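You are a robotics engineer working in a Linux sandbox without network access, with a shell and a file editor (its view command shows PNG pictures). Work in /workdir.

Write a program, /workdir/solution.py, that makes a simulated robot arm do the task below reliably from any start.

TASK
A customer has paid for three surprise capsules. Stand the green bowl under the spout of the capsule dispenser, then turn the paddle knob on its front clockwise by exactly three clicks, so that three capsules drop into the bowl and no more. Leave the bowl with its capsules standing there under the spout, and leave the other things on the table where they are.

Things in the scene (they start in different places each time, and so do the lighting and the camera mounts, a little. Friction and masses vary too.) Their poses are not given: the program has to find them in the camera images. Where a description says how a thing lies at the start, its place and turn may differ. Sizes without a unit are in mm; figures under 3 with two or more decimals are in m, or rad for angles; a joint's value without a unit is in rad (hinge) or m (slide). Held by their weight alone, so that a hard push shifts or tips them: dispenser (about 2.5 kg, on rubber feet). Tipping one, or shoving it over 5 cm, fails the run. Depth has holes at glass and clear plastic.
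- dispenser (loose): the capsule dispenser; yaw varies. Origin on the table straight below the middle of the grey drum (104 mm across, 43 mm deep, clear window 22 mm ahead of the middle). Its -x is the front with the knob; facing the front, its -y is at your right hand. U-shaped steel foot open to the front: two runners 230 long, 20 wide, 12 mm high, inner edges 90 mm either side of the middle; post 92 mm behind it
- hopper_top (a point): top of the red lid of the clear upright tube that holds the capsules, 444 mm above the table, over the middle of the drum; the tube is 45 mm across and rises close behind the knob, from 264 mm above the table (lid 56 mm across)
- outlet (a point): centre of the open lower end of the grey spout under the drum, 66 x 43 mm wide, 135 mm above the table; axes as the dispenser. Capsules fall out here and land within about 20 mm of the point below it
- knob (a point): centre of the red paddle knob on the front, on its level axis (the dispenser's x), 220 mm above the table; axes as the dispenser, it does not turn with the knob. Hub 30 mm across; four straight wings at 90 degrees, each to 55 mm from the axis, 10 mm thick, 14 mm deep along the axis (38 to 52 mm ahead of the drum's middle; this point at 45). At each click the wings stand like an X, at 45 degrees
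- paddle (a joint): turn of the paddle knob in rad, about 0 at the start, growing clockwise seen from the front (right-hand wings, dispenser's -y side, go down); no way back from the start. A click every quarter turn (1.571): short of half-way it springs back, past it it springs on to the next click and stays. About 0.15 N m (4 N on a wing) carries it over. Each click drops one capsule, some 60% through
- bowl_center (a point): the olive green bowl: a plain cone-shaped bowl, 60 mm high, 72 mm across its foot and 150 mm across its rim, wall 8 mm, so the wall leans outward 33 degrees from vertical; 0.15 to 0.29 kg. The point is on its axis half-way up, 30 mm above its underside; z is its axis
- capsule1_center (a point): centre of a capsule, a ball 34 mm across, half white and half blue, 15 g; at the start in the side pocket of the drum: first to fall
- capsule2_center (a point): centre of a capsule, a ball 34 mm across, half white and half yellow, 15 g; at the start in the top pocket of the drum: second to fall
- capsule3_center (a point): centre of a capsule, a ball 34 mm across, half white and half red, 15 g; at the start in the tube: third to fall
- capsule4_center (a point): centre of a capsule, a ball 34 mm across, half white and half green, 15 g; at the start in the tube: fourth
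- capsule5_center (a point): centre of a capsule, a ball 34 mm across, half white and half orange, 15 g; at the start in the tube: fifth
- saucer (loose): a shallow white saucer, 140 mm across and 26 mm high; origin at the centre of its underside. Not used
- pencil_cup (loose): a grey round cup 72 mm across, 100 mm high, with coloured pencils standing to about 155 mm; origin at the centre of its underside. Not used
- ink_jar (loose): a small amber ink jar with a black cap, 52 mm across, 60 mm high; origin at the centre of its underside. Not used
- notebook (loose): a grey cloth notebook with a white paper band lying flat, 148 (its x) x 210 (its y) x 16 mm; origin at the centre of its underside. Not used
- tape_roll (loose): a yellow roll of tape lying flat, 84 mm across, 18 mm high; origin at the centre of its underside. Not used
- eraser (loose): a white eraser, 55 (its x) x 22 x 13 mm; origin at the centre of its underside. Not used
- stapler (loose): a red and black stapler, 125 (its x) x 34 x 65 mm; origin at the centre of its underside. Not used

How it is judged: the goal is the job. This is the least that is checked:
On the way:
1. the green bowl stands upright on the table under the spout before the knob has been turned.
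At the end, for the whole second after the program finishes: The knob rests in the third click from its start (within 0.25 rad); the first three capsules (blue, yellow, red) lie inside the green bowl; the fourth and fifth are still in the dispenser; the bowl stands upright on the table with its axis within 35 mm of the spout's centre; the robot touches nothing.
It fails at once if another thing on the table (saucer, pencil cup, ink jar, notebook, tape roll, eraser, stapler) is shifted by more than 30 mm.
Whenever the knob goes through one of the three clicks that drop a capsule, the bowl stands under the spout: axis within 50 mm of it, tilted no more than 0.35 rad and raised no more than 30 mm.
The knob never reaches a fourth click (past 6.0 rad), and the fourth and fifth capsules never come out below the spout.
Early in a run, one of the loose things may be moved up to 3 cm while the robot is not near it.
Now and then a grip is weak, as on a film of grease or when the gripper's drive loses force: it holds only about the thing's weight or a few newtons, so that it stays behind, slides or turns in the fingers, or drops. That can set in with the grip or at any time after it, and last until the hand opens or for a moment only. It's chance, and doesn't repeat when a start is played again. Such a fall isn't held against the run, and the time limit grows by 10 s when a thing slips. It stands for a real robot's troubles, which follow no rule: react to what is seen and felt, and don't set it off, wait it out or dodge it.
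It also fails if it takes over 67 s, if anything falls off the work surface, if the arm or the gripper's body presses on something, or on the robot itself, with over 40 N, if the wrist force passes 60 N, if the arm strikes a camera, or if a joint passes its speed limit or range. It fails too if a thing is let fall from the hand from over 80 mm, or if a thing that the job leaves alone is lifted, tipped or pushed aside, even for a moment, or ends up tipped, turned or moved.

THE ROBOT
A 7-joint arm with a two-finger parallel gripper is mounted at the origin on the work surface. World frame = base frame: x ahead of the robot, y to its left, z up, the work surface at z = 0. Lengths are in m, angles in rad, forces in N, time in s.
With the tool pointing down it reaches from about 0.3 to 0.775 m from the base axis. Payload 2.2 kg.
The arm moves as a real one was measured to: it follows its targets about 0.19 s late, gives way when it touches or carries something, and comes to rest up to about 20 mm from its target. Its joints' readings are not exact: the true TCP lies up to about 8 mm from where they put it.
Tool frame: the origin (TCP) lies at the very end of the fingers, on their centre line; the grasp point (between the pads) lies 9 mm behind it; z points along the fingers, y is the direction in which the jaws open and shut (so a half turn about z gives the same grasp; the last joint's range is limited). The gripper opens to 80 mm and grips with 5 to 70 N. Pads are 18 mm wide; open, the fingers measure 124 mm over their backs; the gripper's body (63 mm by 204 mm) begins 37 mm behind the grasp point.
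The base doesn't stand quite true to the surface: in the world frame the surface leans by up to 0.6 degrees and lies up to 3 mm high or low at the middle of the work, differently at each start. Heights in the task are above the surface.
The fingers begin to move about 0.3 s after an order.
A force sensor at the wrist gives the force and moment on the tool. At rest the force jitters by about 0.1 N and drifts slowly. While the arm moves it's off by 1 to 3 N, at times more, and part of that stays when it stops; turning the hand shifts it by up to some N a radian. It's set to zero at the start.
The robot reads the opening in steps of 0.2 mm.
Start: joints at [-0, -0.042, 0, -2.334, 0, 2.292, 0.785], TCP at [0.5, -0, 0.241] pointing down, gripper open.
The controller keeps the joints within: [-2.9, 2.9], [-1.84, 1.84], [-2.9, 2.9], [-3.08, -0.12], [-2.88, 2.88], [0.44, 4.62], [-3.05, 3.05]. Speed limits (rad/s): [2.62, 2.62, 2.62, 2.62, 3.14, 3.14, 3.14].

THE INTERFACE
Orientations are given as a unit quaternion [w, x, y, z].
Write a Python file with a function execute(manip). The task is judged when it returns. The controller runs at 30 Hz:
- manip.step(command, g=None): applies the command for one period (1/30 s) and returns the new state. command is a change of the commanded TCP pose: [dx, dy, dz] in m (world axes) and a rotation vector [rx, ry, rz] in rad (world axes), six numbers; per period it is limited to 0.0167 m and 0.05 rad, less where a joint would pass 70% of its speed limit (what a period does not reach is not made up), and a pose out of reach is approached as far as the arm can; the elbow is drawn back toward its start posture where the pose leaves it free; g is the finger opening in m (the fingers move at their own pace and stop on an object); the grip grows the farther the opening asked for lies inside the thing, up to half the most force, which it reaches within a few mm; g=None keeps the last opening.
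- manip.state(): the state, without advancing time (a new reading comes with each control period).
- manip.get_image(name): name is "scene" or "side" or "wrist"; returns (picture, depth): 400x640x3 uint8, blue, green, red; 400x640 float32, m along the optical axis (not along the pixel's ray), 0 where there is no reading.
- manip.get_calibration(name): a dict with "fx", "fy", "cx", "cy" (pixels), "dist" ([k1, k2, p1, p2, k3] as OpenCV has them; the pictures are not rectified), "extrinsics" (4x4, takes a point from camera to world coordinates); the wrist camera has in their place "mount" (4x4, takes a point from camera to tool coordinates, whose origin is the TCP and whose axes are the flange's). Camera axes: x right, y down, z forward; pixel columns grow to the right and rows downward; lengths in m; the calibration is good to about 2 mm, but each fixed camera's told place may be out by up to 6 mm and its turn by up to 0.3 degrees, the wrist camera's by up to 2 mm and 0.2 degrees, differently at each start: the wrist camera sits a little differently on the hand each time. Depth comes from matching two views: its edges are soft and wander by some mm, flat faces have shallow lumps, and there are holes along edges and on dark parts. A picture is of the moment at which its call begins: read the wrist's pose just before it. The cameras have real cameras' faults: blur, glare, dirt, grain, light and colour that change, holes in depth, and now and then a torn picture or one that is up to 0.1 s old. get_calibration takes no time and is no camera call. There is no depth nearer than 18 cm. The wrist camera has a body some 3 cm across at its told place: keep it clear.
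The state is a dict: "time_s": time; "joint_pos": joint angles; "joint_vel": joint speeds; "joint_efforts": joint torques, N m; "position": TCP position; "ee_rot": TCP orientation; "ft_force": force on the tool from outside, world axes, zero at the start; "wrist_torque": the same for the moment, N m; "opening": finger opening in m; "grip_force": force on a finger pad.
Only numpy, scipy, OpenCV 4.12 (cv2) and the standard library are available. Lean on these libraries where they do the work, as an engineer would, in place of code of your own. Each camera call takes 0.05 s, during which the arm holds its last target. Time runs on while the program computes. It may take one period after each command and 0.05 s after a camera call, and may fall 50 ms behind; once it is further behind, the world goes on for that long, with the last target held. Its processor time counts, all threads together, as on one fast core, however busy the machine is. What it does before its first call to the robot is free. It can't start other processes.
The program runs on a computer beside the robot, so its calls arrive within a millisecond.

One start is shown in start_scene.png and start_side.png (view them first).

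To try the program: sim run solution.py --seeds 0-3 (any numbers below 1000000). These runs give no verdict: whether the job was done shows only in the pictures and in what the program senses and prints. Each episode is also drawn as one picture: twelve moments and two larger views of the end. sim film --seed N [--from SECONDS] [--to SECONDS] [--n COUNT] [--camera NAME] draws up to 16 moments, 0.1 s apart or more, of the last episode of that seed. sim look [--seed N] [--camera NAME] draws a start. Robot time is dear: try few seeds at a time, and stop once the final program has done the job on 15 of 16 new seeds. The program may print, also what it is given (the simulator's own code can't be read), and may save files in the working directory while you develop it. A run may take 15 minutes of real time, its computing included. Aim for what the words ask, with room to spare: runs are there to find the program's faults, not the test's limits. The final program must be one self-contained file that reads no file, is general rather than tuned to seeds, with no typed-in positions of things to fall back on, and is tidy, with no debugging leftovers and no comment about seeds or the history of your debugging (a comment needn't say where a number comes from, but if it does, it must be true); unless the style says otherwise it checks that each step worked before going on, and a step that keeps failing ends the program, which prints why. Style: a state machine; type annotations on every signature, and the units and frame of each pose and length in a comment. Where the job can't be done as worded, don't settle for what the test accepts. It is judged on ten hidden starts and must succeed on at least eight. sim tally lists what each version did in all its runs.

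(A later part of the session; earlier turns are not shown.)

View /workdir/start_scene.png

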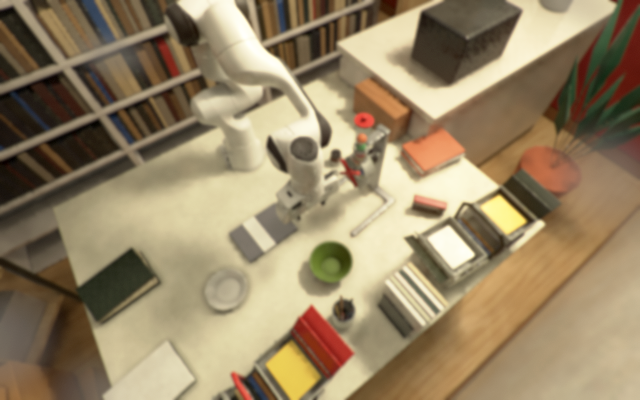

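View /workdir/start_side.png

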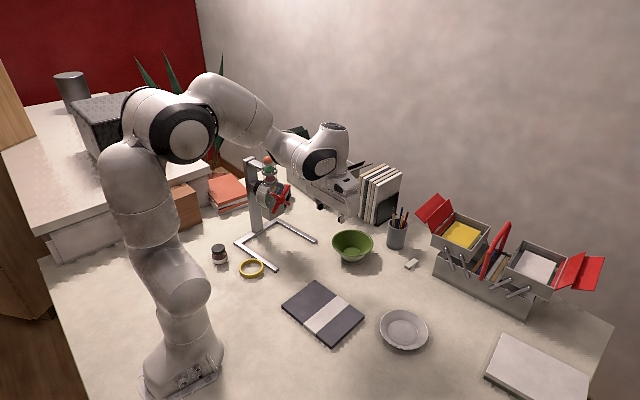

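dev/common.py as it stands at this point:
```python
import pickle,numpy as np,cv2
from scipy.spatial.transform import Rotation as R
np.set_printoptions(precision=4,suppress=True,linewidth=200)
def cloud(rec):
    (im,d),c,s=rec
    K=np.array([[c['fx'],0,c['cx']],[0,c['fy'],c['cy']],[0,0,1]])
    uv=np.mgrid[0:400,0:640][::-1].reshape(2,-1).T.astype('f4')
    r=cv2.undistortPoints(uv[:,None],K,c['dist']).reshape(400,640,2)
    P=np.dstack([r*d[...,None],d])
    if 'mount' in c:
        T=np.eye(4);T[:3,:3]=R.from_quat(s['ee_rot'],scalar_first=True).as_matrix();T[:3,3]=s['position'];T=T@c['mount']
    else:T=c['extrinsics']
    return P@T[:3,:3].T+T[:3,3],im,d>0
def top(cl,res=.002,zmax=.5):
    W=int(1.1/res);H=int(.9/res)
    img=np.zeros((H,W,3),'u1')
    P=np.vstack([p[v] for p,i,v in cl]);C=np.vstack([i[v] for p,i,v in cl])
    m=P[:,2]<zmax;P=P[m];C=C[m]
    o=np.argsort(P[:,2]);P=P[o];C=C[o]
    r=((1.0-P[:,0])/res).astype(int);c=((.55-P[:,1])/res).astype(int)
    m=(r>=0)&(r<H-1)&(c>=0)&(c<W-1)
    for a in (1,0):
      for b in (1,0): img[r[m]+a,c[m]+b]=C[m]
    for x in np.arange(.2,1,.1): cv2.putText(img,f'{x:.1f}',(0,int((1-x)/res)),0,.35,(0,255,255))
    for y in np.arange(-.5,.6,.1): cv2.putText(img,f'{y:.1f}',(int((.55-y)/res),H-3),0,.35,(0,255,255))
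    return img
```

```bash
cd /workdir; cat > solution.py <<'E'
"""Stand the green bowl under the capsule dispenser's spout, then turn the knob three clicks.

The bowl is carried by its rim and set down just short of the spout, because the gripper's
body does not fit under it, and is pushed the rest of the way with both fingertips.  The knob
is turned with the open fingers as a two-pin spanner, and the clicks are counted by their torque.

Units are m, rad, N and s throughout.  Frames:
  world      the robot's base: x ahead, y left, z up
  table      the world, levelled so that the table as one picture shows it is z = 0
  tool       origin at the TCP, z along the fingers, y along the jaws, wrist camera on the +x side
  dispenser  origin on the table below the spout, -x toward the knob, z up
  bowl       origin at the centre of its underside, z along its axis
"""
from __future__ import annotations

from collections import deque
from dataclasses import dataclass, field
from enum import Enum, auto
from itertools import product
from typing import Any, Callable, Iterable, Sequence

import cv2
import numpy as np
from scipy import ndimage
from scipy.optimize import least_squares
from scipy.spatial import cKDTree
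from scipy.spatial.distance import cdist
from scipy.spatial.transform import Rotation

Array = np.ndarray
Frame = np.ndarray   # 4x4 rigid transform, m; it maps into the world unless said otherwise
Pose = np.ndarray    # tool in the world: x, y, z (m), lean from straight down (rotation vector
#                      x, y, rad), spin about the vertical before leaning (rad, not wrapped)
Points = np.ndarray  # N x 3, m


class Fault(Exception):
    """A step did not work; it may be tried again."""


class GiveUp(Exception):
    """The job cannot be finished."""


# ---------------------------------------------------------------------------------- geometry

POINT_DOWN = np.diag([1.0, -1.0, -1.0, 1.0])  # tool frame pointing straight down, in the world


def shift(x: float = 0.0, y: float = 0.0, z: float = 0.0) -> Frame:
    """Translation, m."""
    frame = np.eye(4)
    frame[:3, 3] = x, y, z
    return frame


def turn(x: float = 0.0, y: float = 0.0, z: float = 0.0) -> Frame:
    """Rotation by a rotation vector, rad."""
    frame = np.eye(4)
    frame[:3, :3] = cv2.Rodrigues(np.array([x, y, z], float))[0]
    return frame


def out_of(frame: Frame, points: Points) -> Points:
    """Points (m) given in `frame`, expressed in its parent."""
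    return points @ frame[:3, :3].T + frame[:3, 3]


def into(frame: Frame, points: Points) -> Points:
    """Points (m) given in the parent of `frame`, expressed in `frame`."""
    return (points - frame[:3, 3]) @ frame[:3, :3]


def twist(start: Frame, goal: Frame) -> Array:
    """Translation (m) and rotation vector (rad), world axes, that take `start` to `goal`."""
    rotation = Rotation.from_matrix(goal[:3, :3] @ start[:3, :3].T).as_rotvec()
    return np.concatenate([goal[:3, 3] - start[:3, 3], rotation])


def displaced(frame: Frame, change: Array) -> Frame:
    """`frame` moved by a translation (m) and turned about its origin (rad), world axes."""
    result = turn(*change[3:]) @ frame
    result[:3, 3] = frame[:3, 3] + change[:3]
    return result


def wrapped(angle: float) -> float:
    """The same angle within half a turn of zero, rad."""
    return (angle + np.pi) % (2 * np.pi) - np.pi


def yaw_of(frame: Frame) -> float:
    """Heading of the frame's x axis in its parent, rad."""
    return float(np.arctan2(frame[1, 0], frame[0, 0]))


def tilt_of(frame: Frame) -> float:
    """Angle between the frame's z axis and its parent's, rad."""
    return float(np.arccos(np.clip(frame[2, 2], -1.0, 1.0)))


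def aimed(tilt: float, roll: float = 0.0) -> Frame:
    """Tool pointing `tilt` (rad) from down toward +x, rolled (rad) from camera uppermost."""
    return turn(y=-tilt) @ POINT_DOWN @ turn(z=roll)


def frame_of(pose: Pose) -> Frame:
    """The tool frame, in the world, of a pose."""
    return shift(*pose[:3]) @ turn(pose[3], pose[4]) @ turn(z=pose[5]) @ POINT_DOWN


def pose_of(tool: Frame, near_spin: float) -> Pose:
    """The pose of a tool frame in the world, with the spin nearest to `near_spin` (rad)."""
    axis = np.array([tool[1, 2], -tool[0, 2]])
    lean = axis / max(np.linalg.norm(axis), 1e-9) * (np.pi - tilt_of(tool))
    spin = yaw_of(turn(*-lean) @ tool)
    return np.array([*tool[:3, 3], *lean, near_spin + wrapped(spin - near_spin)])


def densified(poses: Sequence[Pose]) -> Array:
    """The same polyline of poses in steps of at most 25 mm and 0.12 rad."""
    result = [poses[0]]
    for a, b in zip(poses, poses[1:]):
        count = max(np.linalg.norm(b[:3] - a[:3]) / 0.025, np.linalg.norm(b[3:] - a[3:]) / 0.12)
        result.extend(np.linspace(a, b, int(count) + 2)[1:])
    return np.array(result)


def thinned(points: Points, most: int) -> Points:
    """At most `most` of the points, evenly drawn."""
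    return points[::len(points) // most + 1]


def voxelled(points: Points, size: float, least: int = 1) -> Points:
    """One point for each cube of edge `size` (m) that holds at least `least` points."""
    cells = np.floor(points / size).astype(np.int64) @ np.array([1 << 40, 1 << 20, 1])
    _, first, count = np.unique(cells, return_index=True, return_counts=True)
    return points[first[count >= least]]


# ------------------------------------------------------------------------------------ shapes

@dataclass(frozen=True)
class Solid:
    """A box, or a cylinder along `axis`; centre and half sizes in m, in its owner's frame."""
    centre: tuple[float, float, float]
    half: tuple[float, float, float]
    axis: int | None = None
    roll: float = 0.0  # rad, about the owner's x axis

    def distance(self, points: Points) -> Array:
        """Signed distance (m) of points given in the owner's frame; negative inside."""
        local = points - self.centre
        if self.roll:
            local = local @ turn(x=self.roll)[:3, :3]
        excess = [np.abs(local[:, i]) - self.half[i] for i in range(3)]
        if self.axis is not None:
            i, j = (self.axis + 1) % 3, (self.axis + 2) % 3
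            excess = [excess[self.axis], np.hypot(local[:, i], local[:, j]) - self.half[i]]
        outside = np.sqrt(sum(np.maximum(e, 0.0) ** 2 for e in excess))
        return outside + np.minimum(np.maximum.reduce(excess), 0.0)

    def surface(self, spacing: float) -> Points:
        """Points on the surface, about `spacing` (m) apart, in the owner's frame."""
        ticks = [np.linspace(-1.0, 1.0, int(2 * h / spacing) + 2) for h in self.half]
        unit = np.array(list(product(*ticks)))
        unit = unit[np.abs(unit).max(axis=1) == 1.0]
        if self.axis is not None:
            across = [i for i in range(3) if i != self.axis]
            radius = np.linalg.norm(unit[:, across], axis=1, keepdims=True)
            unit[:, across] /= np.maximum(radius, 1.0)
        return out_of(shift(*self.centre) @ turn(x=self.roll), unit * self.half)


def distance_to(solids: Iterable[Solid], points: Points) -> Array:
    """Signed distance (m) from points to the nearest of the solids, all in one frame."""
    return np.minimum.reduce([solid.distance(points) for solid in solids])


KNOB_HEIGHT = 0.220  # m, dispenser frame
LID_HEIGHT = 0.430   # m, dispenser frame: the flat of the lid, below its small handle
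KNOB = (  # dispenser frame, m, standing at a click
    Solid((-0.045, 0.0, KNOB_HEIGHT), (0.007, 0.055, 0.005), roll=np.pi / 4),
    Solid((-0.045, 0.0, KNOB_HEIGHT), (0.007, 0.055, 0.005), roll=-np.pi / 4),
    Solid((-0.045, 0.0, KNOB_HEIGHT), (0.009, 0.015, 0.015), axis=0),
)
DISPENSER = KNOB + (  # dispenser frame, m
    Solid((0.0, 0.100, 0.006), (0.115, 0.010, 0.006)),              # runners
    Solid((0.0, -0.100, 0.006), (0.115, 0.010, 0.006)),
    Solid((0.102, 0.0, 0.006), (0.013, 0.110, 0.006)),              # back of the foot
    Solid((0.102, 0.0, 0.163), (0.010, 0.022, 0.163)),              # post
    Solid((0.0, 0.0, 0.160), (0.0215, 0.033, 0.025)),               # spout
    Solid((0.0, 0.0, KNOB_HEIGHT), (0.0215, 0.052, 0.052), axis=0),  # drum
    Solid((0.0, 0.0, 0.345), (0.0225, 0.0225, 0.081), axis=2),      # tube
    Solid((0.0, 0.0, 0.270), (0.026, 0.026, 0.005), axis=2),        # collars
    Solid((0.0, 0.0, 0.313), (0.026, 0.026, 0.005), axis=2),
    Solid((0.058, 0.0, 0.314), (0.035, 0.012, 0.004)),              # bracket
    Solid((0.0, 0.0, 0.425), (0.028, 0.028, 0.005), axis=2),        # lid
)
DISPENSER_SKIN = np.vstack([solid.surface(0.009) for solid in DISPENSER])  # dispenser frame, m

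HAND = (  # tool frame, m
    Solid((0.0, 0.0, -0.081), (0.0315, 0.102, 0.035)),        # gripper's body
    Solid((0.060, 0.008, -0.123), (0.033, 0.025, 0.047)),     # wrist camera and its bracket
    Solid((0.0, 0.0, -0.205), (0.055, 0.055, 0.090), axis=2),  # wrist
)
HAND_CORNERS = np.vstack([solid.surface(1.0) for solid in HAND])  # tool frame, m
PAD_DEPTH = 0.009  # m, tool frame: from the TCP back to the middle of the pads


def fingers(opening: float) -> tuple[Solid, ...]:
    """Both fingers at an opening (m), tool frame: a slim tip and a thicker root each."""
    return tuple(solid for side in (-1, 1) for solid in (
        Solid((0.0, side * (opening / 2 + 0.006), -0.010), (0.009, 0.006, 0.010)),
        Solid((0.0, side * (opening / 2 + 0.011), -0.033), (0.010, 0.011, 0.013))))


FOOT_RADIUS, RIM_RADIUS, BOWL_HEIGHT, BOWL_WALL = 0.036, 0.075, 0.060, 0.008  # m, bowl frame
WALL_LEAN = float(np.arctan2(RIM_RADIUS - FOOT_RADIUS, BOWL_HEIGHT))  # rad from the bowl's axis
CAPSULE_RADIUS = 0.017  # m


def wall_radius(height: float | Array) -> float | Array:
    """Outer radius (m) of the bowl at a height (m, bowl frame)."""
    return FOOT_RADIUS + height * np.tan(WALL_LEAN)


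def bowl_distance(points: Points, hollow: bool = True) -> Array:
    """Signed distance (m) from points in the bowl frame to the bowl, or to the bowl filled."""
    radius, z = np.hypot(points[:, 0], points[:, 1]), points[:, 2]
    past_wall = (radius - wall_radius(z)) * np.cos(WALL_LEAN)
    filled = np.maximum.reduce([past_wall, -z, z - BOWL_HEIGHT, radius - RIM_RADIUS])
    if not hollow:
        return filled
    return np.maximum(filled, np.minimum(-past_wall - BOWL_WALL, z - BOWL_WALL))


def rim_grip(side: int, slant: float = 0.0) -> Frame:
    """Tool in the bowl frame, pinching the wall on the -x side.

    `side` (+1 or -1) is where the camera goes; the fingers stand `slant` (rad) steeper than the wall.
    """
    height = BOWL_HEIGHT - 0.013  # m, bowl frame: middle of the pads
    radius = wall_radius(height) - BOWL_WALL / 2 / np.cos(WALL_LEAN)
    return shift(-radius, 0.0, height) @ aimed(WALL_LEAN - slant, side * np.pi / 2) @ shift(z=PAD_DEPTH)


def rocked(slant: float) -> Frame:
    """Bowl rocked by `slant` (rad) onto the +x edge of its foot, in the frame it has when flat."""
    return shift(x=FOOT_RADIUS) @ turn(y=slant) @ shift(x=-FOOT_RADIUS)


# -------------------------------------------------------------------------------- kinematics

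HOME_JOINTS = np.array([0.0, -0.042, 0.0, -2.334, 0.0, 2.292, 0.785])  # rad
JOINT_LOW = np.array([-2.9, -1.84, -2.9, -3.08, -2.88, 0.44, -3.05])   # rad
JOINT_HIGH = np.array([2.9, 1.84, 2.9, -0.12, 2.88, 4.62, 3.05])       # rad
JOINT_SPEED = 0.55 * np.array([2.62, 2.62, 2.62, 2.62, 3.14, 3.14, 3.14])  # rad/s, as used here
JOINT_MARGIN = 0.06  # rad kept from the limits
LINKS = [turn(x=bend * np.pi / 2) @ shift(x=a, z=d) for bend, a, d in (  # joint in the one before, m
    (0, 0.0, 0.333), (-1, 0.0, 0.0), (1, 0.0, 0.316), (1, 0.0825, 0.0),
    (-1, -0.0825, 0.384), (1, 0.0, 0.0), (1, 0.088, 0.0))]
TOOL_LINK = turn(z=-np.pi / 4) @ shift(z=0.2194)  # tool in the last joint's frame, m


def chain(joints: Array) -> Array:
    """World frames of the seven joints and the tool, for joint angles in rad."""
    frames = [np.eye(4)]
    for link, angle in zip(LINKS, joints):
        frames.append(frames[-1] @ link @ turn(z=angle))
    return np.array(frames[1:] + [frames[-1] @ TOOL_LINK])


def jacobian(frames: Array) -> Array:
    """6x7 Jacobian of the TCP (m and rad, world axes) for the frames of `chain`."""
    axes = frames[:7, :3, 2]
    return np.hstack([np.cross(axes, frames[7, :3, 3] - frames[:7, :3, 3]), axes]).T


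def joint_path(joints: Array, poses: Array) -> Array | None:
    """Joint angles (rad) along closely spaced poses, or None where the arm cannot follow."""
    path = []
    for pose in poses:
        goal = frame_of(pose)
        for _ in range(2):
            frames = chain(joints)
            rates, error = jacobian(frames), twist(frames[7], goal)
            pull = 0.05 * (HOME_JOINTS - joints)
            damped = rates @ rates.T + 1e-4 * np.eye(6)
            joints = joints + pull + rates.T @ np.linalg.solve(damped, error - rates @ pull)
        path.append(joints)
        room = np.minimum(joints - JOINT_LOW, JOINT_HIGH - joints)
        room_at_start = np.minimum(path[0] - JOINT_LOW, JOINT_HIGH - path[0])
        if np.any(room < np.minimum(JOINT_MARGIN, room_at_start - 0.02)) or np.linalg.norm(error) > 0.02:
            return None
    return np.array(path)


# --------------------------------------------------------------------------------------- arm

PERIOD = 1 / 30     # s
TURN_SPEED = 1.3    # rad/s
FAST, CAREFUL = 0.35, 0.08  # m/s
BUMP_FORCE = 12.0   # N of unexpected force at which any move stops


@dataclass
class Route:
    """Closely spaced tool poses (world) and the joint angles (rad) expected at each."""
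    poses: Array
    joints: Array


class Arm:
    """Follows routes smoothly and trims away the offset that friction and load leave."""

    def __init__(self, manip: Any) -> None:
        self.manip = manip
        self.state: dict[str, Any] = manip.state()
        self.target = pose_of(self.tool, 0.0)  # pose the TCP should be at, world
        self.sent = self.tool                  # sum of the commands so far, world
        self.trim = np.zeros(6)                # m and rad, world axes, added to the target
        self.targets = deque([self.target] * 9, maxlen=9)
        self.forces = deque([self.state["ft_force"]] * 3, maxlen=3)
        self.torques = deque([self.state["wrist_torque"]] * 3, maxlen=3)
        self.jaws: float | None = None         # opening asked for, m

    @property
    def tool(self) -> Frame:
        """Tool frame in the world, as the joints read it."""
        frame = shift(*self.state["position"])
        frame[:3, :3] = Rotation.from_quat(self.state["ee_rot"], scalar_first=True).as_matrix()
        return frame

    @property
    def force(self) -> Array:
        """Smoothed force on the tool, N, world axes."""
        return np.mean(self.forces, axis=0)

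    @property
    def torque(self) -> Array:
        """Smoothed moment on the tool, N m, world axes."""
        return np.mean(self.torques, axis=0)

    def tick(self, target: Pose, trimming: bool = True) -> None:
        """Command a pose (world) for one period."""
        self.target = target
        self.targets.append(target)
        if trimming:
            past = np.array(self.targets)
            pace = np.linalg.norm((past[-1] - past[0]) * [1, 1, 1, 0.2, 0.2, 0.2]) / (8 * PERIOD)  # m/s
            due = frame_of(past[:5].mean(axis=0))  # where the lagging arm should be by now
            self.trim += 0.12 / (1 + (pace / 0.12) ** 2) * twist(self.tool, due)
        command = twist(self.sent, displaced(frame_of(target), self.trim))
        command /= max(1.0, np.linalg.norm(command[:3]) / 0.0165, np.linalg.norm(command[3:]) / 0.0495)
        self.sent = displaced(self.sent, command)
        self.state = self.manip.step(command, self.jaws)
        self.forces.append(self.state["ft_force"])
        self.torques.append(self.state["wrist_torque"])

    def hold(self, seconds: float) -> None:
        """Keep the present command."""
        for _ in range(round(seconds / PERIOD)):
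            self.tick(self.target, trimming=False)

    def set_jaws(self, opening: float) -> None:
        """Ask for an opening (m) and wait until the fingers have stopped."""
        self.jaws = opening
        self.hold(0.35)
        readings = deque(maxlen=4)
        for _ in range(45):
            self.hold(PERIOD)
            readings.append(self.state["opening"])
            if len(readings) == 4 and np.ptp(readings) < 0.0005:
                break

    def route(self, tools: Sequence[Frame]) -> Route | None:
        """A route through tool frames (world), spinning the long way round if the wrist must."""
        poses = [self.target]
        for tool in tools:
            poses.append(pose_of(tool, poses[-1][5]))
        for extra in (0.0, np.copysign(2 * np.pi, self.state["joint_pos"][6])):
            dense = densified([poses[0]] + [pose + [0, 0, 0, 0, 0, extra] for pose in poses[1:]])
            joints = joint_path(self.state["joint_pos"], dense)
            if joints is not None:
                return Route(dense, joints)
            if abs(poses[1][5] - poses[0][5]) < 0.5:
                break
        return None

    def move(self, tools: Sequence[Frame], speed: float, within: float | None = None,
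             stop: Callable[[], bool] | None = None, trimming: bool = True) -> bool:
        """Go through tool frames (world) at `speed` (m/s); False if `stop` ended the move.

        With `within` (m), wait until the TCP has come to rest that near the last frame.
        """
        route = self.route(tools)
        if route is None:
            raise Fault("the arm cannot reach the next pose")
        unloaded = self.force
        targets = self.timed(route, speed)
        for count in range(len(targets) + (0 if within is None else 36)):
            self.tick(targets[min(count, len(targets) - 1)], trimming)
            bump = np.linalg.norm(self.force - unloaded) > BUMP_FORCE
            if bump or (stop is not None and stop()):
                self.halt()
                if bump:
                    raise Fault("the hand bumped into something")
                return False
            if count >= len(targets) + 3 and self.arrived(within):
                break
        return True

    @staticmethod
    def timed(route: Route, speed: float) -> Array:
        """One pose (world) a period along a route, at `speed` (m/s) at most, with soft corners."""
        steps = np.diff(route.poses, axis=0)
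        seconds = np.maximum.reduce([
            np.linalg.norm(steps[:, :3], axis=1) / speed,
            np.linalg.norm(steps[:, 3:], axis=1) / TURN_SPEED,
            (np.abs(np.diff(route.joints, axis=0)) / JOINT_SPEED).max(axis=1)])
        clock = np.concatenate([[0.0], np.cumsum(seconds)])
        ramp = 5 if speed > CAREFUL else 2  # periods on either side of a corner
        times = np.arange(-ramp, clock[-1] / PERIOD + ramp + 1) * PERIOD
        poses = np.column_stack([np.interp(times, clock, column) for column in route.poses.T])
        return ndimage.uniform_filter1d(poses, 2 * ramp + 1, axis=0, mode="nearest")

    def arrived(self, within: float) -> bool:
        """Whether the TCP is nearly at rest within a distance (m) of its target."""
        error = twist(self.tool, frame_of(self.target))
        return bool(np.linalg.norm(error[:3]) < within and np.linalg.norm(error[3:]) < 8 * within
                    and np.abs(self.state["joint_vel"]).max() < 0.05)

    def halt(self) -> None:
        """Take back the part of the command that the lagging arm has not carried out yet."""
        self.target = self.targets[4]
        self.hold(0.25)


# -------------------------------------------------------------------------------- perception

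WORK_REACH = (0.18, 0.95)  # m from the base axis, world: the part of the table looked at


@dataclass
class View:
    """What one camera shows of the work, without the robot."""
    points: Points  # m, table frame
    green: Array    # which of the points have the bowl's colour
    table: Frame    # the table frame in the world


class Cameras:
    """Turns pictures into levelled point clouds."""

    def __init__(self, manip: Any) -> None:
        self.manip = manip
        self.calibration = {name: manip.get_calibration(name) for name in ("scene", "side", "wrist")}
        self.rays: dict[str, Array] = {}  # camera frame, z = 1, for every second pixel
        pixels = np.mgrid[0:400:2, 0:640:2][::-1].reshape(2, -1).T.astype(np.float32)
        for name, cal in self.calibration.items():
            matrix = np.array([[cal["fx"], 0, cal["cx"]], [0, cal["fy"], cal["cy"]], [0, 0, 1]])
            flat = cv2.undistortPoints(pixels[:, None], matrix, np.asarray(cal["dist"]))[:, 0]
            self.rays[name] = np.column_stack([flat, np.ones(len(flat))])
        self.mount: Frame = np.asarray(self.calibration["wrist"]["mount"])  # camera in the tool frame

    def view(self, name: str) -> View:
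        """Take a picture with the named camera; the arm should be at rest."""
        frames = chain(self.manip.state()["joint_pos"])
        picture, depth = self.manip.get_image(name)
        camera = frames[7] @ self.mount if name == "wrist" else np.asarray(self.calibration[name]["extrinsics"])
        depth = cv2.medianBlur(depth, 3)
        step = cv2.morphologyEx(depth, cv2.MORPH_GRADIENT, np.ones((3, 3), np.uint8))
        sound = ((depth > 0) & (step < 0.025 * depth))[::2, ::2].ravel()
        points = out_of(camera, self.rays[name][sound] * depth[::2, ::2].reshape(-1, 1)[sound])
        colours = cv2.blur(picture, (3, 3))[::2, ::2].reshape(-1, 3)[sound]
        reach = np.hypot(points[:, 0], points[:, 1])
        keep = ((reach > WORK_REACH[0]) & (reach < WORK_REACH[1]) & (points[:, 0] > 0.1)
                & (points[:, 2] > -0.03) & (points[:, 2] < 0.47))
        if name != "wrist":
            keep[keep] = ~on_robot(points[keep], frames)
        table = fit_table(points[keep])
        points, colours = into(table, points[keep]), colours[keep].astype(np.float32)
        white = np.maximum(np.median(colours[np.abs(points[:, 2]) < 0.004][::7], axis=0), 1.0)
        hue, saturation, _ = cv2.cvtColor((colours / white)[None], cv2.COLOR_BGR2HSV)[0].T
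        green = (hue > 62) & (hue < 125) & (saturation > 0.15) & (points[:, 2] > 0.003) & (points[:, 2] < 0.16)
        return View(points, green, table)

    def looking_at(self, spot: Frame, aim: Frame, distance: float) -> Frame:
        """Tool frame (world), turned by `aim` in `spot`, whose camera faces that spot from `distance` (m)."""
        return spot @ aim @ shift(*-out_of(self.mount, np.array([0.0, 0.0, distance])))


def on_robot(points: Points, frames: Array) -> Array:
    """Which points (m, world) lie on the robot, given the world frames of its chain."""
    result = np.zeros(len(points), bool)
    raised = points[:, 2] > min(frames[7, 2, 3], out_of(frames[7], HAND_CORNERS)[:, 2].min()) - 0.02
    spine = frames[:7, :3, 3]
    spine = np.linspace(spine[:-1], spine[1:], 8).reshape(-1, 3)
    hand = distance_to(HAND + (Solid((0.0, 0.0, -0.023), (0.01, 0.062, 0.023)),), into(frames[7], points[raised]))
    result[raised] = (cdist(points[raised], spine).min(axis=1) < 0.125) | (hand < 0.025)
    return result


def fit_table(points: Points) -> Frame:
    """The table frame in the world, from points (m, world) most of whose low ones lie on it."""
    low = thinned(points[points[:, 2] < 0.025], 3000)
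    if len(low) < 200:
        raise Fault("the table is not in the picture")
    design = np.column_stack([low[:, :2], np.ones(len(low))])
    plane = np.array([0.0, 0.0, np.percentile(low[:, 2], 40)])
    for band in (0.010, 0.007, 0.005, 0.004, 0.003, 0.003):  # m
        near = np.abs(design @ plane - low[:, 2]) < band
        plane = np.linalg.lstsq(design[near], low[near, 2], rcond=None)[0]
    return shift(z=plane[2]) @ turn(plane[1], -plane[0])


def standing(place: Array) -> Frame:
    """Frame standing on the table at x, y (m) and yaw (rad), in the table frame."""
    return shift(place[0], place[1]) @ turn(z=place[2])


def place_of(frame: Frame) -> Array:
    """The x, y (m) and yaw (rad) of a frame in its parent."""
    return np.array([frame[0, 3], frame[1, 3], yaw_of(frame)])


def fit_dispenser(points: Points, guess: Array, noise: float) -> tuple[Array, Points]:
    """Refine the dispenser's x, y, yaw (m, rad) on points (m) with depth `noise` (m), table frame.

    Also returns the points that fit, in the dispenser frame.
    """
    def misfit(place: Array) -> Array:
        return distance_to(DISPENSER, into(standing(place), near))

    raised = points[(points[:, 2] > 2 * noise + 0.003) & (np.hypot(*(points[:, :2] - guess[:2]).T) < 0.2)]
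    place = guess
    for gate, scale in ((0.035, 0.008), (0.010, noise)):  # m
        near = thinned(raised[distance_to(DISPENSER, into(standing(place), raised)) < gate], 1200)
        if len(near) < 30:
            raise Fault("the dispenser is not where it was expected")
        place = least_squares(misfit, place, loss="cauchy", f_scale=scale, x_scale=[1, 1, 10],
                              xtol=1e-4, max_nfev=15).x
    return place, into(standing(place), near[np.abs(misfit(place)) < 2 * noise])


def search_dispenser(points: Points) -> Array:
    """The dispenser's x, y, yaw (m, rad) in points (m) of the whole table, table frame."""
    lids = voxelled(points[np.abs(points[:, 2] - LID_HEIGHT) < 0.012], 0.004)
    best, best_count = None, 40
    for _ in range(4):
        if len(lids) < 5:
            break
        together = cdist(lids[:, :2], lids[:, :2]) < 0.045
        members = together[together.sum(axis=1).argmax()]
        centre, lids = lids[members, :2].mean(axis=0), lids[~members]
        body = thinned(points[(np.hypot(*(points[:, :2] - centre).T) < 0.13) & (points[:, 2] > 0.08)], 500)
        for yaw in np.arange(-np.pi, np.pi, 0.12):
            place = np.array([*centre, yaw])
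            count = np.sum(np.abs(distance_to(DISPENSER, into(standing(place), body))) < 0.007)
            if count > best_count:
                best, best_count = place, count
    if best is None:
        raise Fault("the dispenser was not found")
    return fit_dispenser(points, best, 0.004)[0]


def search_bowl(green: Points) -> Array:
    """Rough x, y (m) of the bowl from green points (m), table frame."""
    green = thinned(green[(green[:, 2] > 0.015) & (np.hypot(green[:, 0], green[:, 1]) < 0.85)], 600)
    if len(green) < 25:
        raise Fault("the bowl was not found")
    apart = cdist(green[:, :2], green[:, :2])
    members = green[apart[(apart < RIM_RADIUS).sum(axis=1).argmax()] < 2 * RIM_RADIUS]
    return np.percentile(members[:, :2], [4, 96], axis=0).mean(axis=0)


def fit_bowl(green: Points, noise: float) -> Frame:
    """The bowl frame from green points (m) with depth `noise` (m), all in the table frame."""
    def frame(values: Array) -> Frame:
        return shift(*values[:3]) @ turn(*values[3:])

    def misfit(values: Array) -> Array:
        local = into(frame(values), near)
        return bowl_distance(local)

    def inside_misfit(values: Array) -> Array:
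        local = into(frame(values), near)
        inward = (wall_radius(local[:, 2]) - np.hypot(local[:, 0], local[:, 1])) * np.cos(WALL_LEAN)
        return np.minimum(inward, local[:, 2]) - BOWL_WALL

    centre = search_bowl(green)
    near = thinned(green[np.hypot(*(green[:, :2] - centre).T) < RIM_RADIUS + 0.025], 900)
    values = np.array([*centre, 0.0, 0.0, 0.0])
    for residual, scale in ((inside_misfit, 0.006), (misfit, noise)):  # the inside alone has one minimum
        values = least_squares(residual, values, loss="cauchy", f_scale=scale,
                               x_scale=[1, 1, 1, 15, 15], xtol=1e-4, max_nfev=25).x
    if np.mean(np.abs(misfit(values)) < 2 * noise) < 0.6:
        raise Fault("the green thing in view is not an open bowl")
    return frame(values)


def count_capsules(points: Points) -> int:
    """How many capsules the points (m, bowl frame) show in the bowl."""
    inward = wall_radius(points[:, 2]) - np.hypot(points[:, 0], points[:, 1])
    loose = points[(inward > 0) & (points[:, 2] > 0) & (points[:, 2] < BOWL_HEIGHT + 0.01)]
    loose = voxelled(loose[bowl_distance(loose) > 0.005], 0.0025)
    centres = np.mgrid[-0.045:0.046:0.003, -0.045:0.046:0.003, 0.022:0.056:0.003].reshape(3, -1).T
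    centres = centres[bowl_distance(centres) > CAPSULE_RADIUS - 0.005]
    on_shell = np.abs(cdist(centres, loose) - CAPSULE_RADIUS) < 0.0025
    count = 0
    while on_shell.sum(axis=1).max() > 45:
        best = on_shell.sum(axis=1).argmax()
        on_shell[:, np.linalg.norm(loose - centres[best], axis=1) < CAPSULE_RADIUS + 0.004] = False
        on_shell[np.linalg.norm(centres - centres[best], axis=1) < 1.5 * CAPSULE_RADIUS] = False
        count += 1
    return count


# ---------------------------------------------------------------------------------- planning

ROOM = 0.022  # m of clearance beyond which one plan is as good as another


@dataclass
class Plan:
    """Tool frames (world) to pass through, and bowl frames (world) that must be clear as well."""
    cost: float  # m of clearance worth giving up to avoid this plan
    tools: list[Frame]
    bowls: list[Frame] = field(default_factory=list)
    side: int = 1  # where the camera is in a rim grip


class Surroundings:
    """Clearance from the table, the dispenser and the other things, all in the world frame."""

    def __init__(self, table: Frame, dispenser: Frame, things: Points) -> None:
        self.table = table
        self.points = np.vstack([things, out_of(dispenser, DISPENSER_SKIN)])  # m, world
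        self.tree = cKDTree(self.points)
        self.near: dict[tuple[int, ...], Points] = {}

    def around(self, position: Array, radius: float) -> Points:
        """The obstacle points (m, world) within at least `radius` (m) of a position (m, world)."""
        cell = np.round(position / 0.04)
        key = (*cell.astype(int), round(radius * 1000))
        if key not in self.near:
            self.near[key] = self.points[self.tree.query_ball_point(cell * 0.04, radius + 0.035)]
        return self.near[key]

    def hand_gap(self, tool: Frame, opening: float) -> float:
        """Clearance (m) of the hand at a tool frame (world) with the jaws at `opening` (m)."""
        gap = into(self.table, out_of(tool, HAND_CORNERS))[:, 2].min()
        local = into(tool, self.around(tool[:3, 3] - 0.13 * tool[:3, 2], 0.2))
        local = local[(np.abs(local[:, 0] - 0.02) < 0.10) & (np.abs(local[:, 1]) < 0.127) & (local[:, 2] < 0.025)]
        return float(distance_to(HAND + fingers(opening), local).min(initial=gap))

    def bowl_gap(self, bowl: Frame) -> float:
        """Clearance (m) of the bowl at a bowl frame (world), the table aside."""
        local = into(bowl, self.around(bowl[:3, 3] + 0.03 * bowl[:3, 2], 0.11))
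        return float(bowl_distance(local, hollow=False).min(initial=1.0))

    def best(self, plans: Iterable[Plan], opening: float, usable: Callable[[Plan], bool]) -> tuple[Plan, float]:
        """The usable plan with the most clearance for its cost, and that clearance (m)."""
        def cost(plan: Plan) -> float:
            return plan.cost

        best, best_gap, best_score = None, 0.0, -np.inf
        for plan in sorted(plans, key=cost):
            if ROOM - plan.cost <= best_score:
                break
            gap = min([ROOM] + [self.bowl_gap(bowl) for bowl in plan.bowls])
            for tool in reversed(plan.tools):
                if gap - plan.cost > best_score:
                    gap = min(gap, self.hand_gap(tool, opening))
            if gap - plan.cost > best_score and usable(plan):
                best, best_gap, best_score = plan, gap, gap - plan.cost
        if best is None:
            raise Fault("no pose within the arm's reach will do")
        return best, best_gap


# ----------------------------------------------------------------------------- state machine

CLICKS = 3
CLICK = np.pi / 2         # rad of the knob
CLICK_TORQUE = 0.07       # N m about the tool's z that show the knob being carried over
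GRASP_OPENING = 0.044     # m
RELEASE_OPENING = 0.028   # m
PUSH_OPENING = 0.050      # m
SPANNER_OPENING = 0.070   # m
SPANNER_DEPTH = -0.036    # m, dispenser x of the TCP: past the wings, short of the window
PUSH_TILT = np.radians(50)  # rad from straight down
PUSH_HEIGHT = 0.038       # m above the table at which the fingertips meet the bowl
CENTRED, NEAR_ENOUGH = 0.010, 0.020  # m from the spout's axis: aimed at, and accepted after 2 pushes
TRIES = 3                 # faults in one state that end the program


class State(Enum):
    SURVEY = auto()
    MEASURE_DISPENSER = auto()
    MEASURE_BOWL = auto()
    GRASP = auto()
    CARRY = auto()
    SET_DOWN = auto()
    LET_GO = auto()
    CHECK_BOWL = auto()
    PUSH = auto()
    ENGAGE_KNOB = auto()
    TURN_KNOB = auto()
    CHECK_CAPSULES = auto()
    DONE = auto()


class Job:
    """One method for each state; each checks its own result and returns the next state."""

    def __init__(self, manip: Any) -> None:
        self.arm = Arm(manip)
        self.cameras = Cameras(manip)
        self.table = np.eye(4)       # table frame in the world, from the latest wrist picture
        self.dispenser = np.eye(4)   # dispenser frame in the world
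        self.bowl = np.eye(4)        # bowl frame in the world
        self.from_afar = np.zeros(3)  # dispenser's x, y, yaw (m, rad, table frame) in the fixed cameras
        self.far_things = np.zeros((0, 3))   # m, table frame: other things, in the fixed cameras
        self.near_things = np.zeros((0, 3))  # m, table frame: other things, in the wrist camera
        self.side = 1                # where the camera is in the present rim grip
        self.grip_opening = 0.0      # m, narrowest opening in the present grip
        self.pushes = 0
        self.clicks = 0

    def run(self) -> None:
        """Step through the states until the job is done or a state keeps failing."""
        states: dict[State, tuple[Callable[[], State], State]] = {  # action, and where a fault leads
            State.SURVEY: (self.survey, State.SURVEY),
            State.MEASURE_DISPENSER: (self.measure_dispenser, State.SURVEY),
            State.MEASURE_BOWL: (self.measure_bowl, State.MEASURE_BOWL),
            State.GRASP: (self.grasp, State.LET_GO),
            State.CARRY: (self.carry, State.LET_GO),
            State.SET_DOWN: (self.set_down, State.LET_GO),
            State.LET_GO: (self.let_go, State.LET_GO),
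            State.CHECK_BOWL: (self.check_bowl, State.MEASURE_BOWL),
            State.PUSH: (self.push, State.CHECK_BOWL),
            State.ENGAGE_KNOB: (self.engage_knob, State.CHECK_BOWL),
            State.TURN_KNOB: (self.turn_knob, State.CHECK_CAPSULES),
            State.CHECK_CAPSULES: (self.check_capsules, State.CHECK_CAPSULES),
        }
        faults = dict.fromkeys(State, 0)
        state = State.SURVEY
        while state is not State.DONE:
            self.say(state.name)
            action, recovery = states[state]
            try:
                state = action()
            except Fault as fault:
                faults[state] += 1
                if faults[state] >= TRIES:
                    raise GiveUp(f"{state.name} failed {TRIES} times: {fault}") from fault
                self.say(f"  fault: {fault}")
                state = recovery

    def say(self, text: str) -> None:
        """Print with the time."""
        print(f"{self.arm.state['time_s']:5.1f} s  {text}")

    # ---- what is known of the table

    def other_things(self, points: Points, lowest: float, margin: float) -> Points:
        """The points (m, table frame) over `lowest` (m) and `margin` (m) off bowl and dispenser."""
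        points = points[(points[:, 2] > lowest) & (points[:, 2] < 0.3)]
        world = out_of(self.table, points)
        local = into(self.dispenser, world)
        under_drum = (np.abs(local[:, 1]) < 0.085) & (local[:, 0] > -0.075) & (local[:, 0] < 0.14) & (local[:, 2] > 0.07)
        return points[(distance_to(DISPENSER, local) > margin) & ~under_drum
                      & (bowl_distance(into(self.bowl, world), hollow=False) > margin + 0.004)]

    def look_from_afar(self) -> tuple[Points, Points]:
        """All points and the green ones (m, table frame) in both fixed cameras."""
        views = [self.cameras.view(name) for name in ("scene", "side")]
        return np.vstack([v.points for v in views]), np.vstack([v.points[v.green] for v in views])

    def follow_changes(self, points: Points) -> None:
        """Update the dispenser and the other things from fixed-camera points (m, table frame)."""
        place, _ = fit_dispenser(points, self.from_afar, 0.004)
        change = place - self.from_afar
        if np.hypot(*change[:2]) > 0.007 or abs(change[2]) > 0.08:
            self.say(f"  the dispenser has been moved by {1000 * np.hypot(*change[:2]):.0f} mm")
            self.dispenser = self.table @ standing(place_of(np.linalg.inv(self.table) @ self.dispenser) + change)
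            self.from_afar = place
        things = self.other_things(points, 0.012, 0.016)
        self.far_things = voxelled(np.vstack([self.far_things, things]), 0.010)

    def look_closely(self) -> View:
        """A wrist picture, which also tells where the table is for the arm in this posture."""
        view = self.cameras.view("wrist")
        self.table = view.table
        return view

    def remember_things(self, view: View) -> None:
        """Add the other things in a wrist picture to the map."""
        things = self.other_things(voxelled(view.points[~view.green], 0.004, least=2), 0.007, 0.007)
        self.near_things = voxelled(np.vstack([things, self.near_things]), 0.005)

    def surroundings(self) -> Surroundings:
        """Everything to keep clear of; the wrist camera's points replace the coarser ones near them."""
        far = self.far_things
        if len(self.near_things):
            far = far[cKDTree(self.near_things).query(far, distance_upper_bound=0.015)[0] > 0.015]
        things = np.vstack([self.near_things, far])
        pencils = voxelled(things[np.abs(things[:, 2] - 0.095) < 0.015], 0.015) + [0.0, 0.0, 0.06]  # too thin to see
        return Surroundings(self.table, self.dispenser, out_of(self.table, np.vstack([things, pencils])))

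    def locate_dispenser(self, view: View) -> None:
        """Fit the dispenser to a wrist picture, which must show its knob."""
        guess = place_of(np.linalg.inv(view.table) @ self.dispenser)
        place, fitting = fit_dispenser(view.points, guess, 0.0015)
        if len(fitting) < 200 or np.sum(distance_to(KNOB, fitting) < 0.003) < 12:
            raise Fault("the wrist camera does not show the dispenser clearly")
        self.dispenser = view.table @ standing(place)

    def locate_bowl(self, view: View) -> bool:
        """Fit the bowl to a wrist picture; whether it stands upright on the table."""
        bowl = fit_bowl(view.points[view.green], 0.0015)
        upright = tilt_of(bowl) < 0.07 and abs(bowl[2, 3]) < 0.005
        middle = out_of(bowl, np.array([0.0, 0.0, BOWL_HEIGHT / 2]))  # m, table frame
        self.bowl = view.table @ (shift(*middle[:2]) if upright else bowl)
        return upright

    def bowl_offset(self) -> Array:
        """The bowl's x, y (m) in the dispenser frame."""
        return into(self.dispenser, self.bowl[:3, 3])[:2]

    # ---- shared moves

    def reachable(self, plan: Plan) -> bool:
        """Whether the arm can follow a plan from where it is."""
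        return self.arm.route(plan.tools) is not None

    def choose(self, plans: Iterable[Plan], opening: float, least: float, what: str) -> Plan:
        """The best reachable plan with the jaws at `opening` (m); it must keep `least` (m) clear."""
        plan, gap = self.surroundings().best(plans, opening, self.reachable)
        if gap < least:
            raise Fault(f"there is no room to {what}")
        if gap < ROOM / 2:
            self.say(f"  only {1000 * gap:.0f} mm of room to {what}")
        return plan

    def travel(self, goal: Frame, opening: float, within: float | None = None) -> None:
        """Go to a tool frame (world), bending the way up or back from the dispenser if need be."""
        self.arm.jaws = opening
        surroundings = self.surroundings()
        start = frame_of(self.arm.target)
        bowl_skin = out_of(self.bowl, Solid((0.0, 0.0, 0.05), (0.075, 0.075, 0.01), axis=2).surface(0.02))
        direct = self.arm.route([goal])
        if direct is None:
            raise Fault("the arm cannot reach the next pose")
        middle = frame_of((direct.poses[0] + direct.poses[-1]) / 2)
        best, least_crowding = [goal], np.inf
        for up, back in ((0.0, 0.0), (0.05, 0.0), (0.0, 0.05), (0.05, 0.05), (0.12, 0.0), (0.1, 0.1)):  # m
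            way = [shift(*(-back * self.dispenser[:3, 0] + [0.0, 0.0, up])) @ middle, goal]
            route = self.arm.route(way) if up or back else direct
            if route is None:
                continue
            gaps = [min(surroundings.hand_gap(tool, 0.08),
                        distance_to(HAND + fingers(opening), into(tool, bowl_skin)).min())
                    for tool in map(frame_of, route.poses[::2])]
            wanted = min(ROOM, gaps[0], surroundings.hand_gap(goal, 0.08)) - 0.002
            crowding = np.sum(np.maximum(wanted - np.array(gaps), 0.0))
            if crowding < least_crowding:
                best, least_crowding = way, crowding
            if crowding == 0.0:
                break
        self.arm.move(best, FAST, within)

    def go_look(self, spot: Frame, tilt: float, rolls: Sequence[float], distance: float, opening: float) -> View:
        """Take a wrist picture of `spot` (world) from its -x side, `distance` (m) away."""
        plans = []
        for heading, roll in product(np.radians([0, 20, -20, 40, -40, 70, -70]), rolls):
            tool = self.cameras.looking_at(spot @ turn(z=heading), aimed(tilt, roll), distance)
            spin = abs(pose_of(tool, self.arm.target[5])[5] - self.arm.target[5])
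            plans.append(Plan(0.004 * abs(heading) + 0.001 * spin, [tool]))
        self.travel(self.choose(plans, opening, 0.01, "look").tools[0], opening, within=0.03)
        self.arm.hold(0.15)
        return self.look_closely()

    def back_off(self, distance: float) -> None:
        """Draw the fingers back along themselves by a distance (m)."""
        self.arm.move([frame_of(self.arm.target) @ shift(z=-distance)], 0.15)

    def holding(self) -> bool:
        """Whether the bowl's wall is between the pads."""
        return 0.004 < self.arm.state["opening"] < 0.022

    def slipping(self) -> bool:
        """Whether the bowl has left the fingers, pries them apart or is pinched only weakly."""
        opening = self.arm.state["opening"]
        self.grip_opening = min(self.grip_opening, opening)
        return not self.holding() or opening > self.grip_opening + 0.002 or self.arm.state["grip_force"] < 10.0

    def lower(self, depth: float) -> bool:
        """Lower the hand by at most `depth` (m); whether what it holds has touched down."""
        def touched() -> bool:
            return self.arm.force[2] - hanging > 4.0 or not self.holding()

        hanging = self.arm.force[2]  # N
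        return not self.arm.move([shift(z=-depth) @ frame_of(self.arm.target)], 0.04, 0.003, touched)

    # ---- states

    def survey(self) -> State:
        """Find the dispenser, the bowl and the other things in the fixed cameras."""
        self.arm.hold(0.1)
        self.arm.move([shift(z=0.06) @ frame_of(self.arm.target)], FAST, within=0.03)
        points, green = self.look_from_afar()
        self.from_afar = search_dispenser(points)
        self.dispenser = self.table @ standing(self.from_afar)
        self.bowl = self.table @ shift(*search_bowl(green))
        self.far_things = voxelled(self.other_things(points, 0.012, 0.016), 0.010)
        return State.MEASURE_DISPENSER

    def measure_dispenser(self) -> State:
        """Measure the dispenser and what lies before it with the wrist camera."""
        view = self.go_look(self.dispenser @ shift(x=-0.08), np.radians(30), (CLICK, -CLICK), 0.47, GRASP_OPENING)
        points, green = self.look_from_afar()
        self.from_afar = search_dispenser(points)
        self.dispenser = self.table @ standing(self.from_afar)
        self.bowl = self.table @ shift(*search_bowl(green))
        self.locate_dispenser(view)
        self.remember_things(view)
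        return State.MEASURE_BOWL

    def measure_bowl(self) -> State:
        """Measure the bowl and what lies around it with the wrist camera."""
        centre = search_bowl(self.look_from_afar()[1])  # m, table frame
        self.bowl = self.table @ shift(*centre)
        spot = self.bowl @ turn(z=yaw_of(self.dispenser)) @ shift(x=-0.02)
        view = self.go_look(spot, np.radians(15), (CLICK, -CLICK), 0.39, GRASP_OPENING)
        self.locate_bowl(view)
        if tilt_of(self.bowl) > 0.7:
            raise GiveUp("the bowl has fallen over")
        self.far_things = self.other_things(self.far_things, 0.0, 0.016)
        self.near_things = self.other_things(self.near_things, 0.0, 0.007)
        self.remember_things(view)
        self.follow_changes(self.look_from_afar()[0])
        return State.GRASP

    def grasp(self) -> State:
        """Pinch the bowl's wall where the hand has room, from the dispenser's front if possible."""
        plans = []
        for heading, side, slant in product(np.radians(np.arange(-165, 181, 15)), (1, -1), (0.1, 0.2, 0.3)):
            facing = self.bowl @ turn(z=yaw_of(self.dispenser) - yaw_of(self.bowl) + heading)
            tool = facing @ rim_grip(side, slant)
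            spin = abs(pose_of(tool, self.arm.target[5])[5] - self.arm.target[5])
            cost = 0.002 * abs(heading) + 0.001 * spin + 0.03 * slant
            plans.append(Plan(cost, [tool @ shift(z=-0.06), tool], side=side))
        plan = self.choose(plans, GRASP_OPENING, 0.003, "grasp the bowl")
        self.side = plan.side
        self.travel(plan.tools[0], GRASP_OPENING)
        self.arm.move(plan.tools[1:], CAREFUL, within=0.003)
        self.arm.set_jaws(0.0)
        self.grip_opening = self.arm.state["opening"]
        if self.slipping():
            raise Fault("the fingers have no firm hold on the bowl")
        return State.CARRY

    def carry_through(self, tools: Sequence[Frame], speed: float, within: float | None = None) -> None:
        """Move through tool frames (world) with the bowl, stopping if the grip gives way."""
        if not self.arm.move(tools, speed, within, self.slipping):
            raise Fault("the bowl slipped")

    def carry(self) -> State:
        """Lift the bowl no higher than needed and bring it in front of the dispenser."""
        grip = rim_grip(self.side)
        start = np.linalg.inv(self.table) @ frame_of(self.arm.target) @ np.linalg.inv(grip)  # bowl, table frame
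        first = place_of(start)
        front = np.linalg.inv(self.table) @ self.dispenser @ shift(x=-0.14)  # table frame
        plans = []
        for height, bend, swing in product((0.05, 0.07, 0.10, 0.14, 0.19), (0.0, 0.06, -0.06, 0.12, -0.12),
                                           (0.0, 0.5, -0.5)):  # m, m, rad
            last = place_of(front @ turn(z=swing))
            last[2] = first[2] + wrapped(last[2] - first[2])
            share = np.linspace(0.0, 1.0, 11)[:, None]
            places = first + share * (last - first) + bend * np.sin(np.pi * share) * [*front[:2, 1], 0.0]
            bowls = [self.table @ shift(z=height) @ standing(place) @ rocked(0.1) for place in places]
            plans.append(Plan(0.1 * height + 0.02 * abs(bend) + 0.004 * abs(swing),
                              [bowl @ grip for bowl in bowls], bowls))
        plan = self.choose(plans, BOWL_WALL, 0.005, "carry the bowl")
        self.carry_through(plan.tools[:1], CAREFUL)
        self.carry_through(plan.tools[1:], 0.25, within=0.02)
        self.bowl = plan.bowls[-1]
        return State.SET_DOWN

    def set_down(self) -> State:
        """Set the bowl down between the runners, as near the spout as the hand comfortably fits."""
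        self.follow_changes(self.look_from_afar()[0])
        grip = rim_grip(self.side)
        height = into(self.table, self.bowl[:3, 3])[2]  # m above the table
        plans = []
        for x, y, swing, slant in product((-0.03, -0.04, -0.05, -0.065, -0.08, -0.10), (0.0, 0.015, -0.015, 0.03, -0.03),
                                          (0.0, 0.3, -0.3, 0.6, -0.6), (0.0, 0.1, 0.2)):  # m, m, rad, rad
            flat = self.dispenser @ shift(x, y) @ turn(z=swing)
            bowls = [shift(*(-back * self.dispenser[:3, 0] + [0.0, 0.0, up])) @ flat @ rocked(slant)
                     for back, up in ((0.06, min(height, 0.045)), (0.03, 0.032), (0.0, 0.012), (0.0, 0.0))]  # m
            cost = -0.02 * x + 0.15 * abs(y) + 0.004 * abs(swing) + 0.01 * abs(slant - 0.1)
            plans.append(Plan(cost, [bowl @ grip for bowl in bowls], bowls + [flat]))
        plan = self.choose(plans, RELEASE_OPENING, -0.004, "set the bowl down")
        self.carry_through(plan.tools[:3], CAREFUL, within=0.004)
        if not self.lower(0.025):
            raise Fault("the bowl did not meet the table")
        self.arm.set_jaws(RELEASE_OPENING)
        self.bowl = plan.bowls[-1]
        self.back_off(0.05)
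        self.pushes = 0
        return State.CHECK_BOWL

    def let_go(self) -> State:
        """After a failed grasp or a slip: put down what is still held and start over with the bowl."""
        if self.holding():
            self.lower(max(into(self.table, self.arm.tool[:3, 3])[2] - 0.032, 0.001))
        self.arm.set_jaws(GRASP_OPENING)
        self.back_off(0.06)
        self.arm.move([shift(z=0.08) @ frame_of(self.arm.target)], FAST, within=0.03)
        return State.MEASURE_BOWL

    def check_bowl(self) -> State:
        """See bowl and dispenser in one picture and decide whether the bowl is under the spout."""
        view = self.go_look(self.dispenser @ shift(-0.035, 0.0, 0.03), PUSH_TILT, (0.0,), 0.42, PUSH_OPENING)
        self.locate_dispenser(view)
        if not self.locate_bowl(view):
            raise Fault("the bowl does not stand upright on the table")
        x, y = self.bowl_offset()
        self.say(f"  the bowl is {-1000 * x:.0f} mm short of the spout and {1000 * y:.0f} mm to its left")
        if np.hypot(x, y) < (CENTRED if self.pushes < 2 and x < -abs(y) / 2 else NEAR_ENOUGH):
            return State.ENGAGE_KNOB
        if x < -0.16 or abs(y) > 0.06:
            raise Fault("the bowl is too far off to be pushed")
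        if self.pushes >= 2 + TRIES:
            raise GiveUp("pushing does not bring the bowl under the spout")
        return State.PUSH

    def push(self) -> State:
        """Push the bowl under the spout with two spread fingertips, which keep it on course."""
        self.pushes += 1
        offset = self.bowl_offset()
        touch = np.sqrt(wall_radius(PUSH_HEIGHT) ** 2 - (PUSH_OPENING / 2) ** 2)  # m behind the bowl's axis
        pusher = shift(-touch, 0.0, PUSH_HEIGHT) @ aimed(PUSH_TILT) @ shift(x=-0.009)  # tool, bowl frame
        straight = np.arctan2(-offset[1], -offset[0])  # rad, dispenser frame
        plans = []
        for heading in np.clip(straight, *np.outer((-1, 1), (1.2, 0.9, 0.6, 0.3))):
            distance = np.hypot(*offset) * np.cos(straight - heading)  # m
            start = self.dispenser @ shift(*offset) @ turn(z=heading)
            tools = [start @ shift(-0.04, 0.0, 0.035) @ pusher, start @ shift(x=-0.015) @ pusher,
                     start @ shift(x=distance) @ pusher]
            plans.append(Plan(0.02 * abs(straight - heading), tools, [start @ shift(x=distance)]))
        plan = self.choose(plans, PUSH_OPENING, 0.002, "push the bowl")
        self.travel(plan.tools[0], PUSH_OPENING)
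        self.arm.move(plan.tools[1:2], CAREFUL)
        try:
            self.arm.move(plan.tools[2:], 0.05, within=0.003)
            self.bowl = plan.bowls[0]
        finally:
            self.arm.move([frame_of(self.arm.target) @ shift(z=-0.05)], 0.15)
        return State.CHECK_BOWL

    def clicks_in_range(self, wrist: float) -> int:
        """How many clicks the last joint has room for from an angle (rad)."""
        return int((JOINT_HIGH[6] - JOINT_MARGIN - 0.05 - wrist) // CLICK)

    def engage_knob(self) -> State:
        """Slide the open fingers into two opposite gaps between the wings."""
        def struck() -> bool:
            return (unloaded - self.arm.force) @ self.dispenser[:3, 0] > 4.0

        hub = self.dispenser @ shift(SPANNER_DEPTH, 0.0, KNOB_HEIGHT)
        plans = []
        for roll in (0.0, -CLICK, CLICK):
            for pitch, heading in ((0.05, 0.0), (0.15, 0.0), (0.1, 0.15), (0.1, -0.15), (0.25, 0.0)):  # rad
                tool = hub @ turn(z=heading) @ aimed(np.pi / 2 - pitch, roll)
                tools = [tool @ shift(z=-0.05), tool]
                route = self.arm.route(tools)
                if route is not None:
                    missing = max(CLICKS - self.clicks - self.clicks_in_range(route.joints[-1, 6]), 0)
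                    plans.append(Plan(0.004 * missing + 0.001 * abs(roll) + 0.03 * (pitch + abs(heading)), tools))
        plan = self.choose(plans, SPANNER_OPENING, 0.0, "reach the knob")
        self.travel(plan.tools[0], SPANNER_OPENING, within=0.005)
        unloaded = self.arm.force
        if not self.arm.move(plan.tools[1:], 0.04, 0.002, struck):
            if into(hub, self.arm.tool[:3, 3])[0] < -0.008:
                self.back_off(0.05)
                raise Fault("the fingers struck the knob")
            self.back_off(0.005)
        return State.TURN_KNOB

    def turn_knob(self) -> State:
        """Roll the hand a quarter turn at a time; each must be felt as a click."""
        def feel() -> bool:
            felt.append((unloaded - self.arm.torque) @ axis)
            return felt[-1] > 0.8

        axis = self.arm.tool[:3, 2]  # world
        try:
            for _ in range(min(CLICKS - self.clicks, self.clicks_in_range(self.arm.state["joint_pos"][6] - 0.05))):
                unloaded, felt = self.arm.torque, []
                if not self.arm.move([frame_of(self.arm.target) @ turn(z=CLICK)], CAREFUL, 0.006, feel, trimming=False):
                    raise GiveUp("the knob is jammed")
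                self.say(f"  quarter turn against {max(felt):.2f} N m")
                if max(felt) < CLICK_TORQUE:
                    raise Fault("no click was felt")
                self.clicks += 1
        finally:
            self.back_off(0.05)
        return State.CHECK_CAPSULES if self.clicks == CLICKS else State.ENGAGE_KNOB

    def check_capsules(self) -> State:
        """Count the capsules in the bowl and see that it still stands under the spout."""
        view = self.go_look(self.dispenser @ shift(-0.01, 0.0, 0.03), np.radians(30), (CLICK, -CLICK), 0.42, PUSH_OPENING)
        self.locate_dispenser(view)
        upright = self.locate_bowl(view)
        offset = np.hypot(*self.bowl_offset())  # m
        capsules = count_capsules(into(self.bowl, out_of(view.table, view.points)))
        self.say(f"  {self.clicks} clicks felt, {capsules} capsules in the bowl, {1000 * offset:.0f} mm off the spout")
        self.clicks = max(self.clicks, capsules)
        if self.clicks < CLICKS:
            return State.CHECK_BOWL
        if capsules != CLICKS or not upright or offset > NEAR_ENOUGH + 0.005:
            raise Fault("the bowl does not stand under the spout with three capsules in it")
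        return State.DONE


def execute(manip: Any) -> None:
    """Do the job, or print why it could not be done."""
    job = Job(manip)
    try:
        job.run()
        job.say("done: three capsules lie in the bowl under the spout")
    except GiveUp as reason:
        job.say(f"stopped: {reason}")
E
cat > dev/off.py <<'E'
import sys,time; sys.path.insert(0,'..')
from common import *
import solution as S
class M:
    def __init__(s,o): s.o=o
    def state(s): return s.o['wrist'][2]
    def get_image(s,n): return s.o[n][0]
    def get_calibration(s,n): return s.o[n][1]
for i in range(12):
  O=pickle.load(open(f'data/v{i}.pkl','rb'))
  for k in (0,1):
    t=time.process_time();c=S.Cameras(M(O[k]));t0=time.process_time()
    vs=[c.view(n) for n in('scene','side')];t1=time.process_time()
    P=np.vstack([v.points for v in vs]);G=np.vstack([v.points[v.green] for v in vs])
    try: d=S.search_dispenser(P)
    except S.Fault as e: print(i,k,e);continue
    t2=time.process_time()
    b=S.search_bowl(G)
    w=c.view('wrist');t3=time.process_time()
    try:
        dw,f=S.fit_dispenser(w.points,d,.0015);ex=((dw-d)*1000).round(1),len(f)
    except S.Fault as e: ex=None
    t4=time.process_time()
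    try: bw=S.fit_bowl(w.points[w.green],.0015);bw=bw[:3,3],round(S.tilt_of(bw),3)
    except S.Fault: bw=None
    t5=time.process_time()
    print(i,k,d,round(np.degrees(d[2])),b,ex,bw,np.diff([t,t0,t1,t2,t3,t4,t5]).round(2))
E
cd dev; OMP_NUM_THREADS=1 OPENBLAS_NUM_THREADS=1 python3 off.py
```

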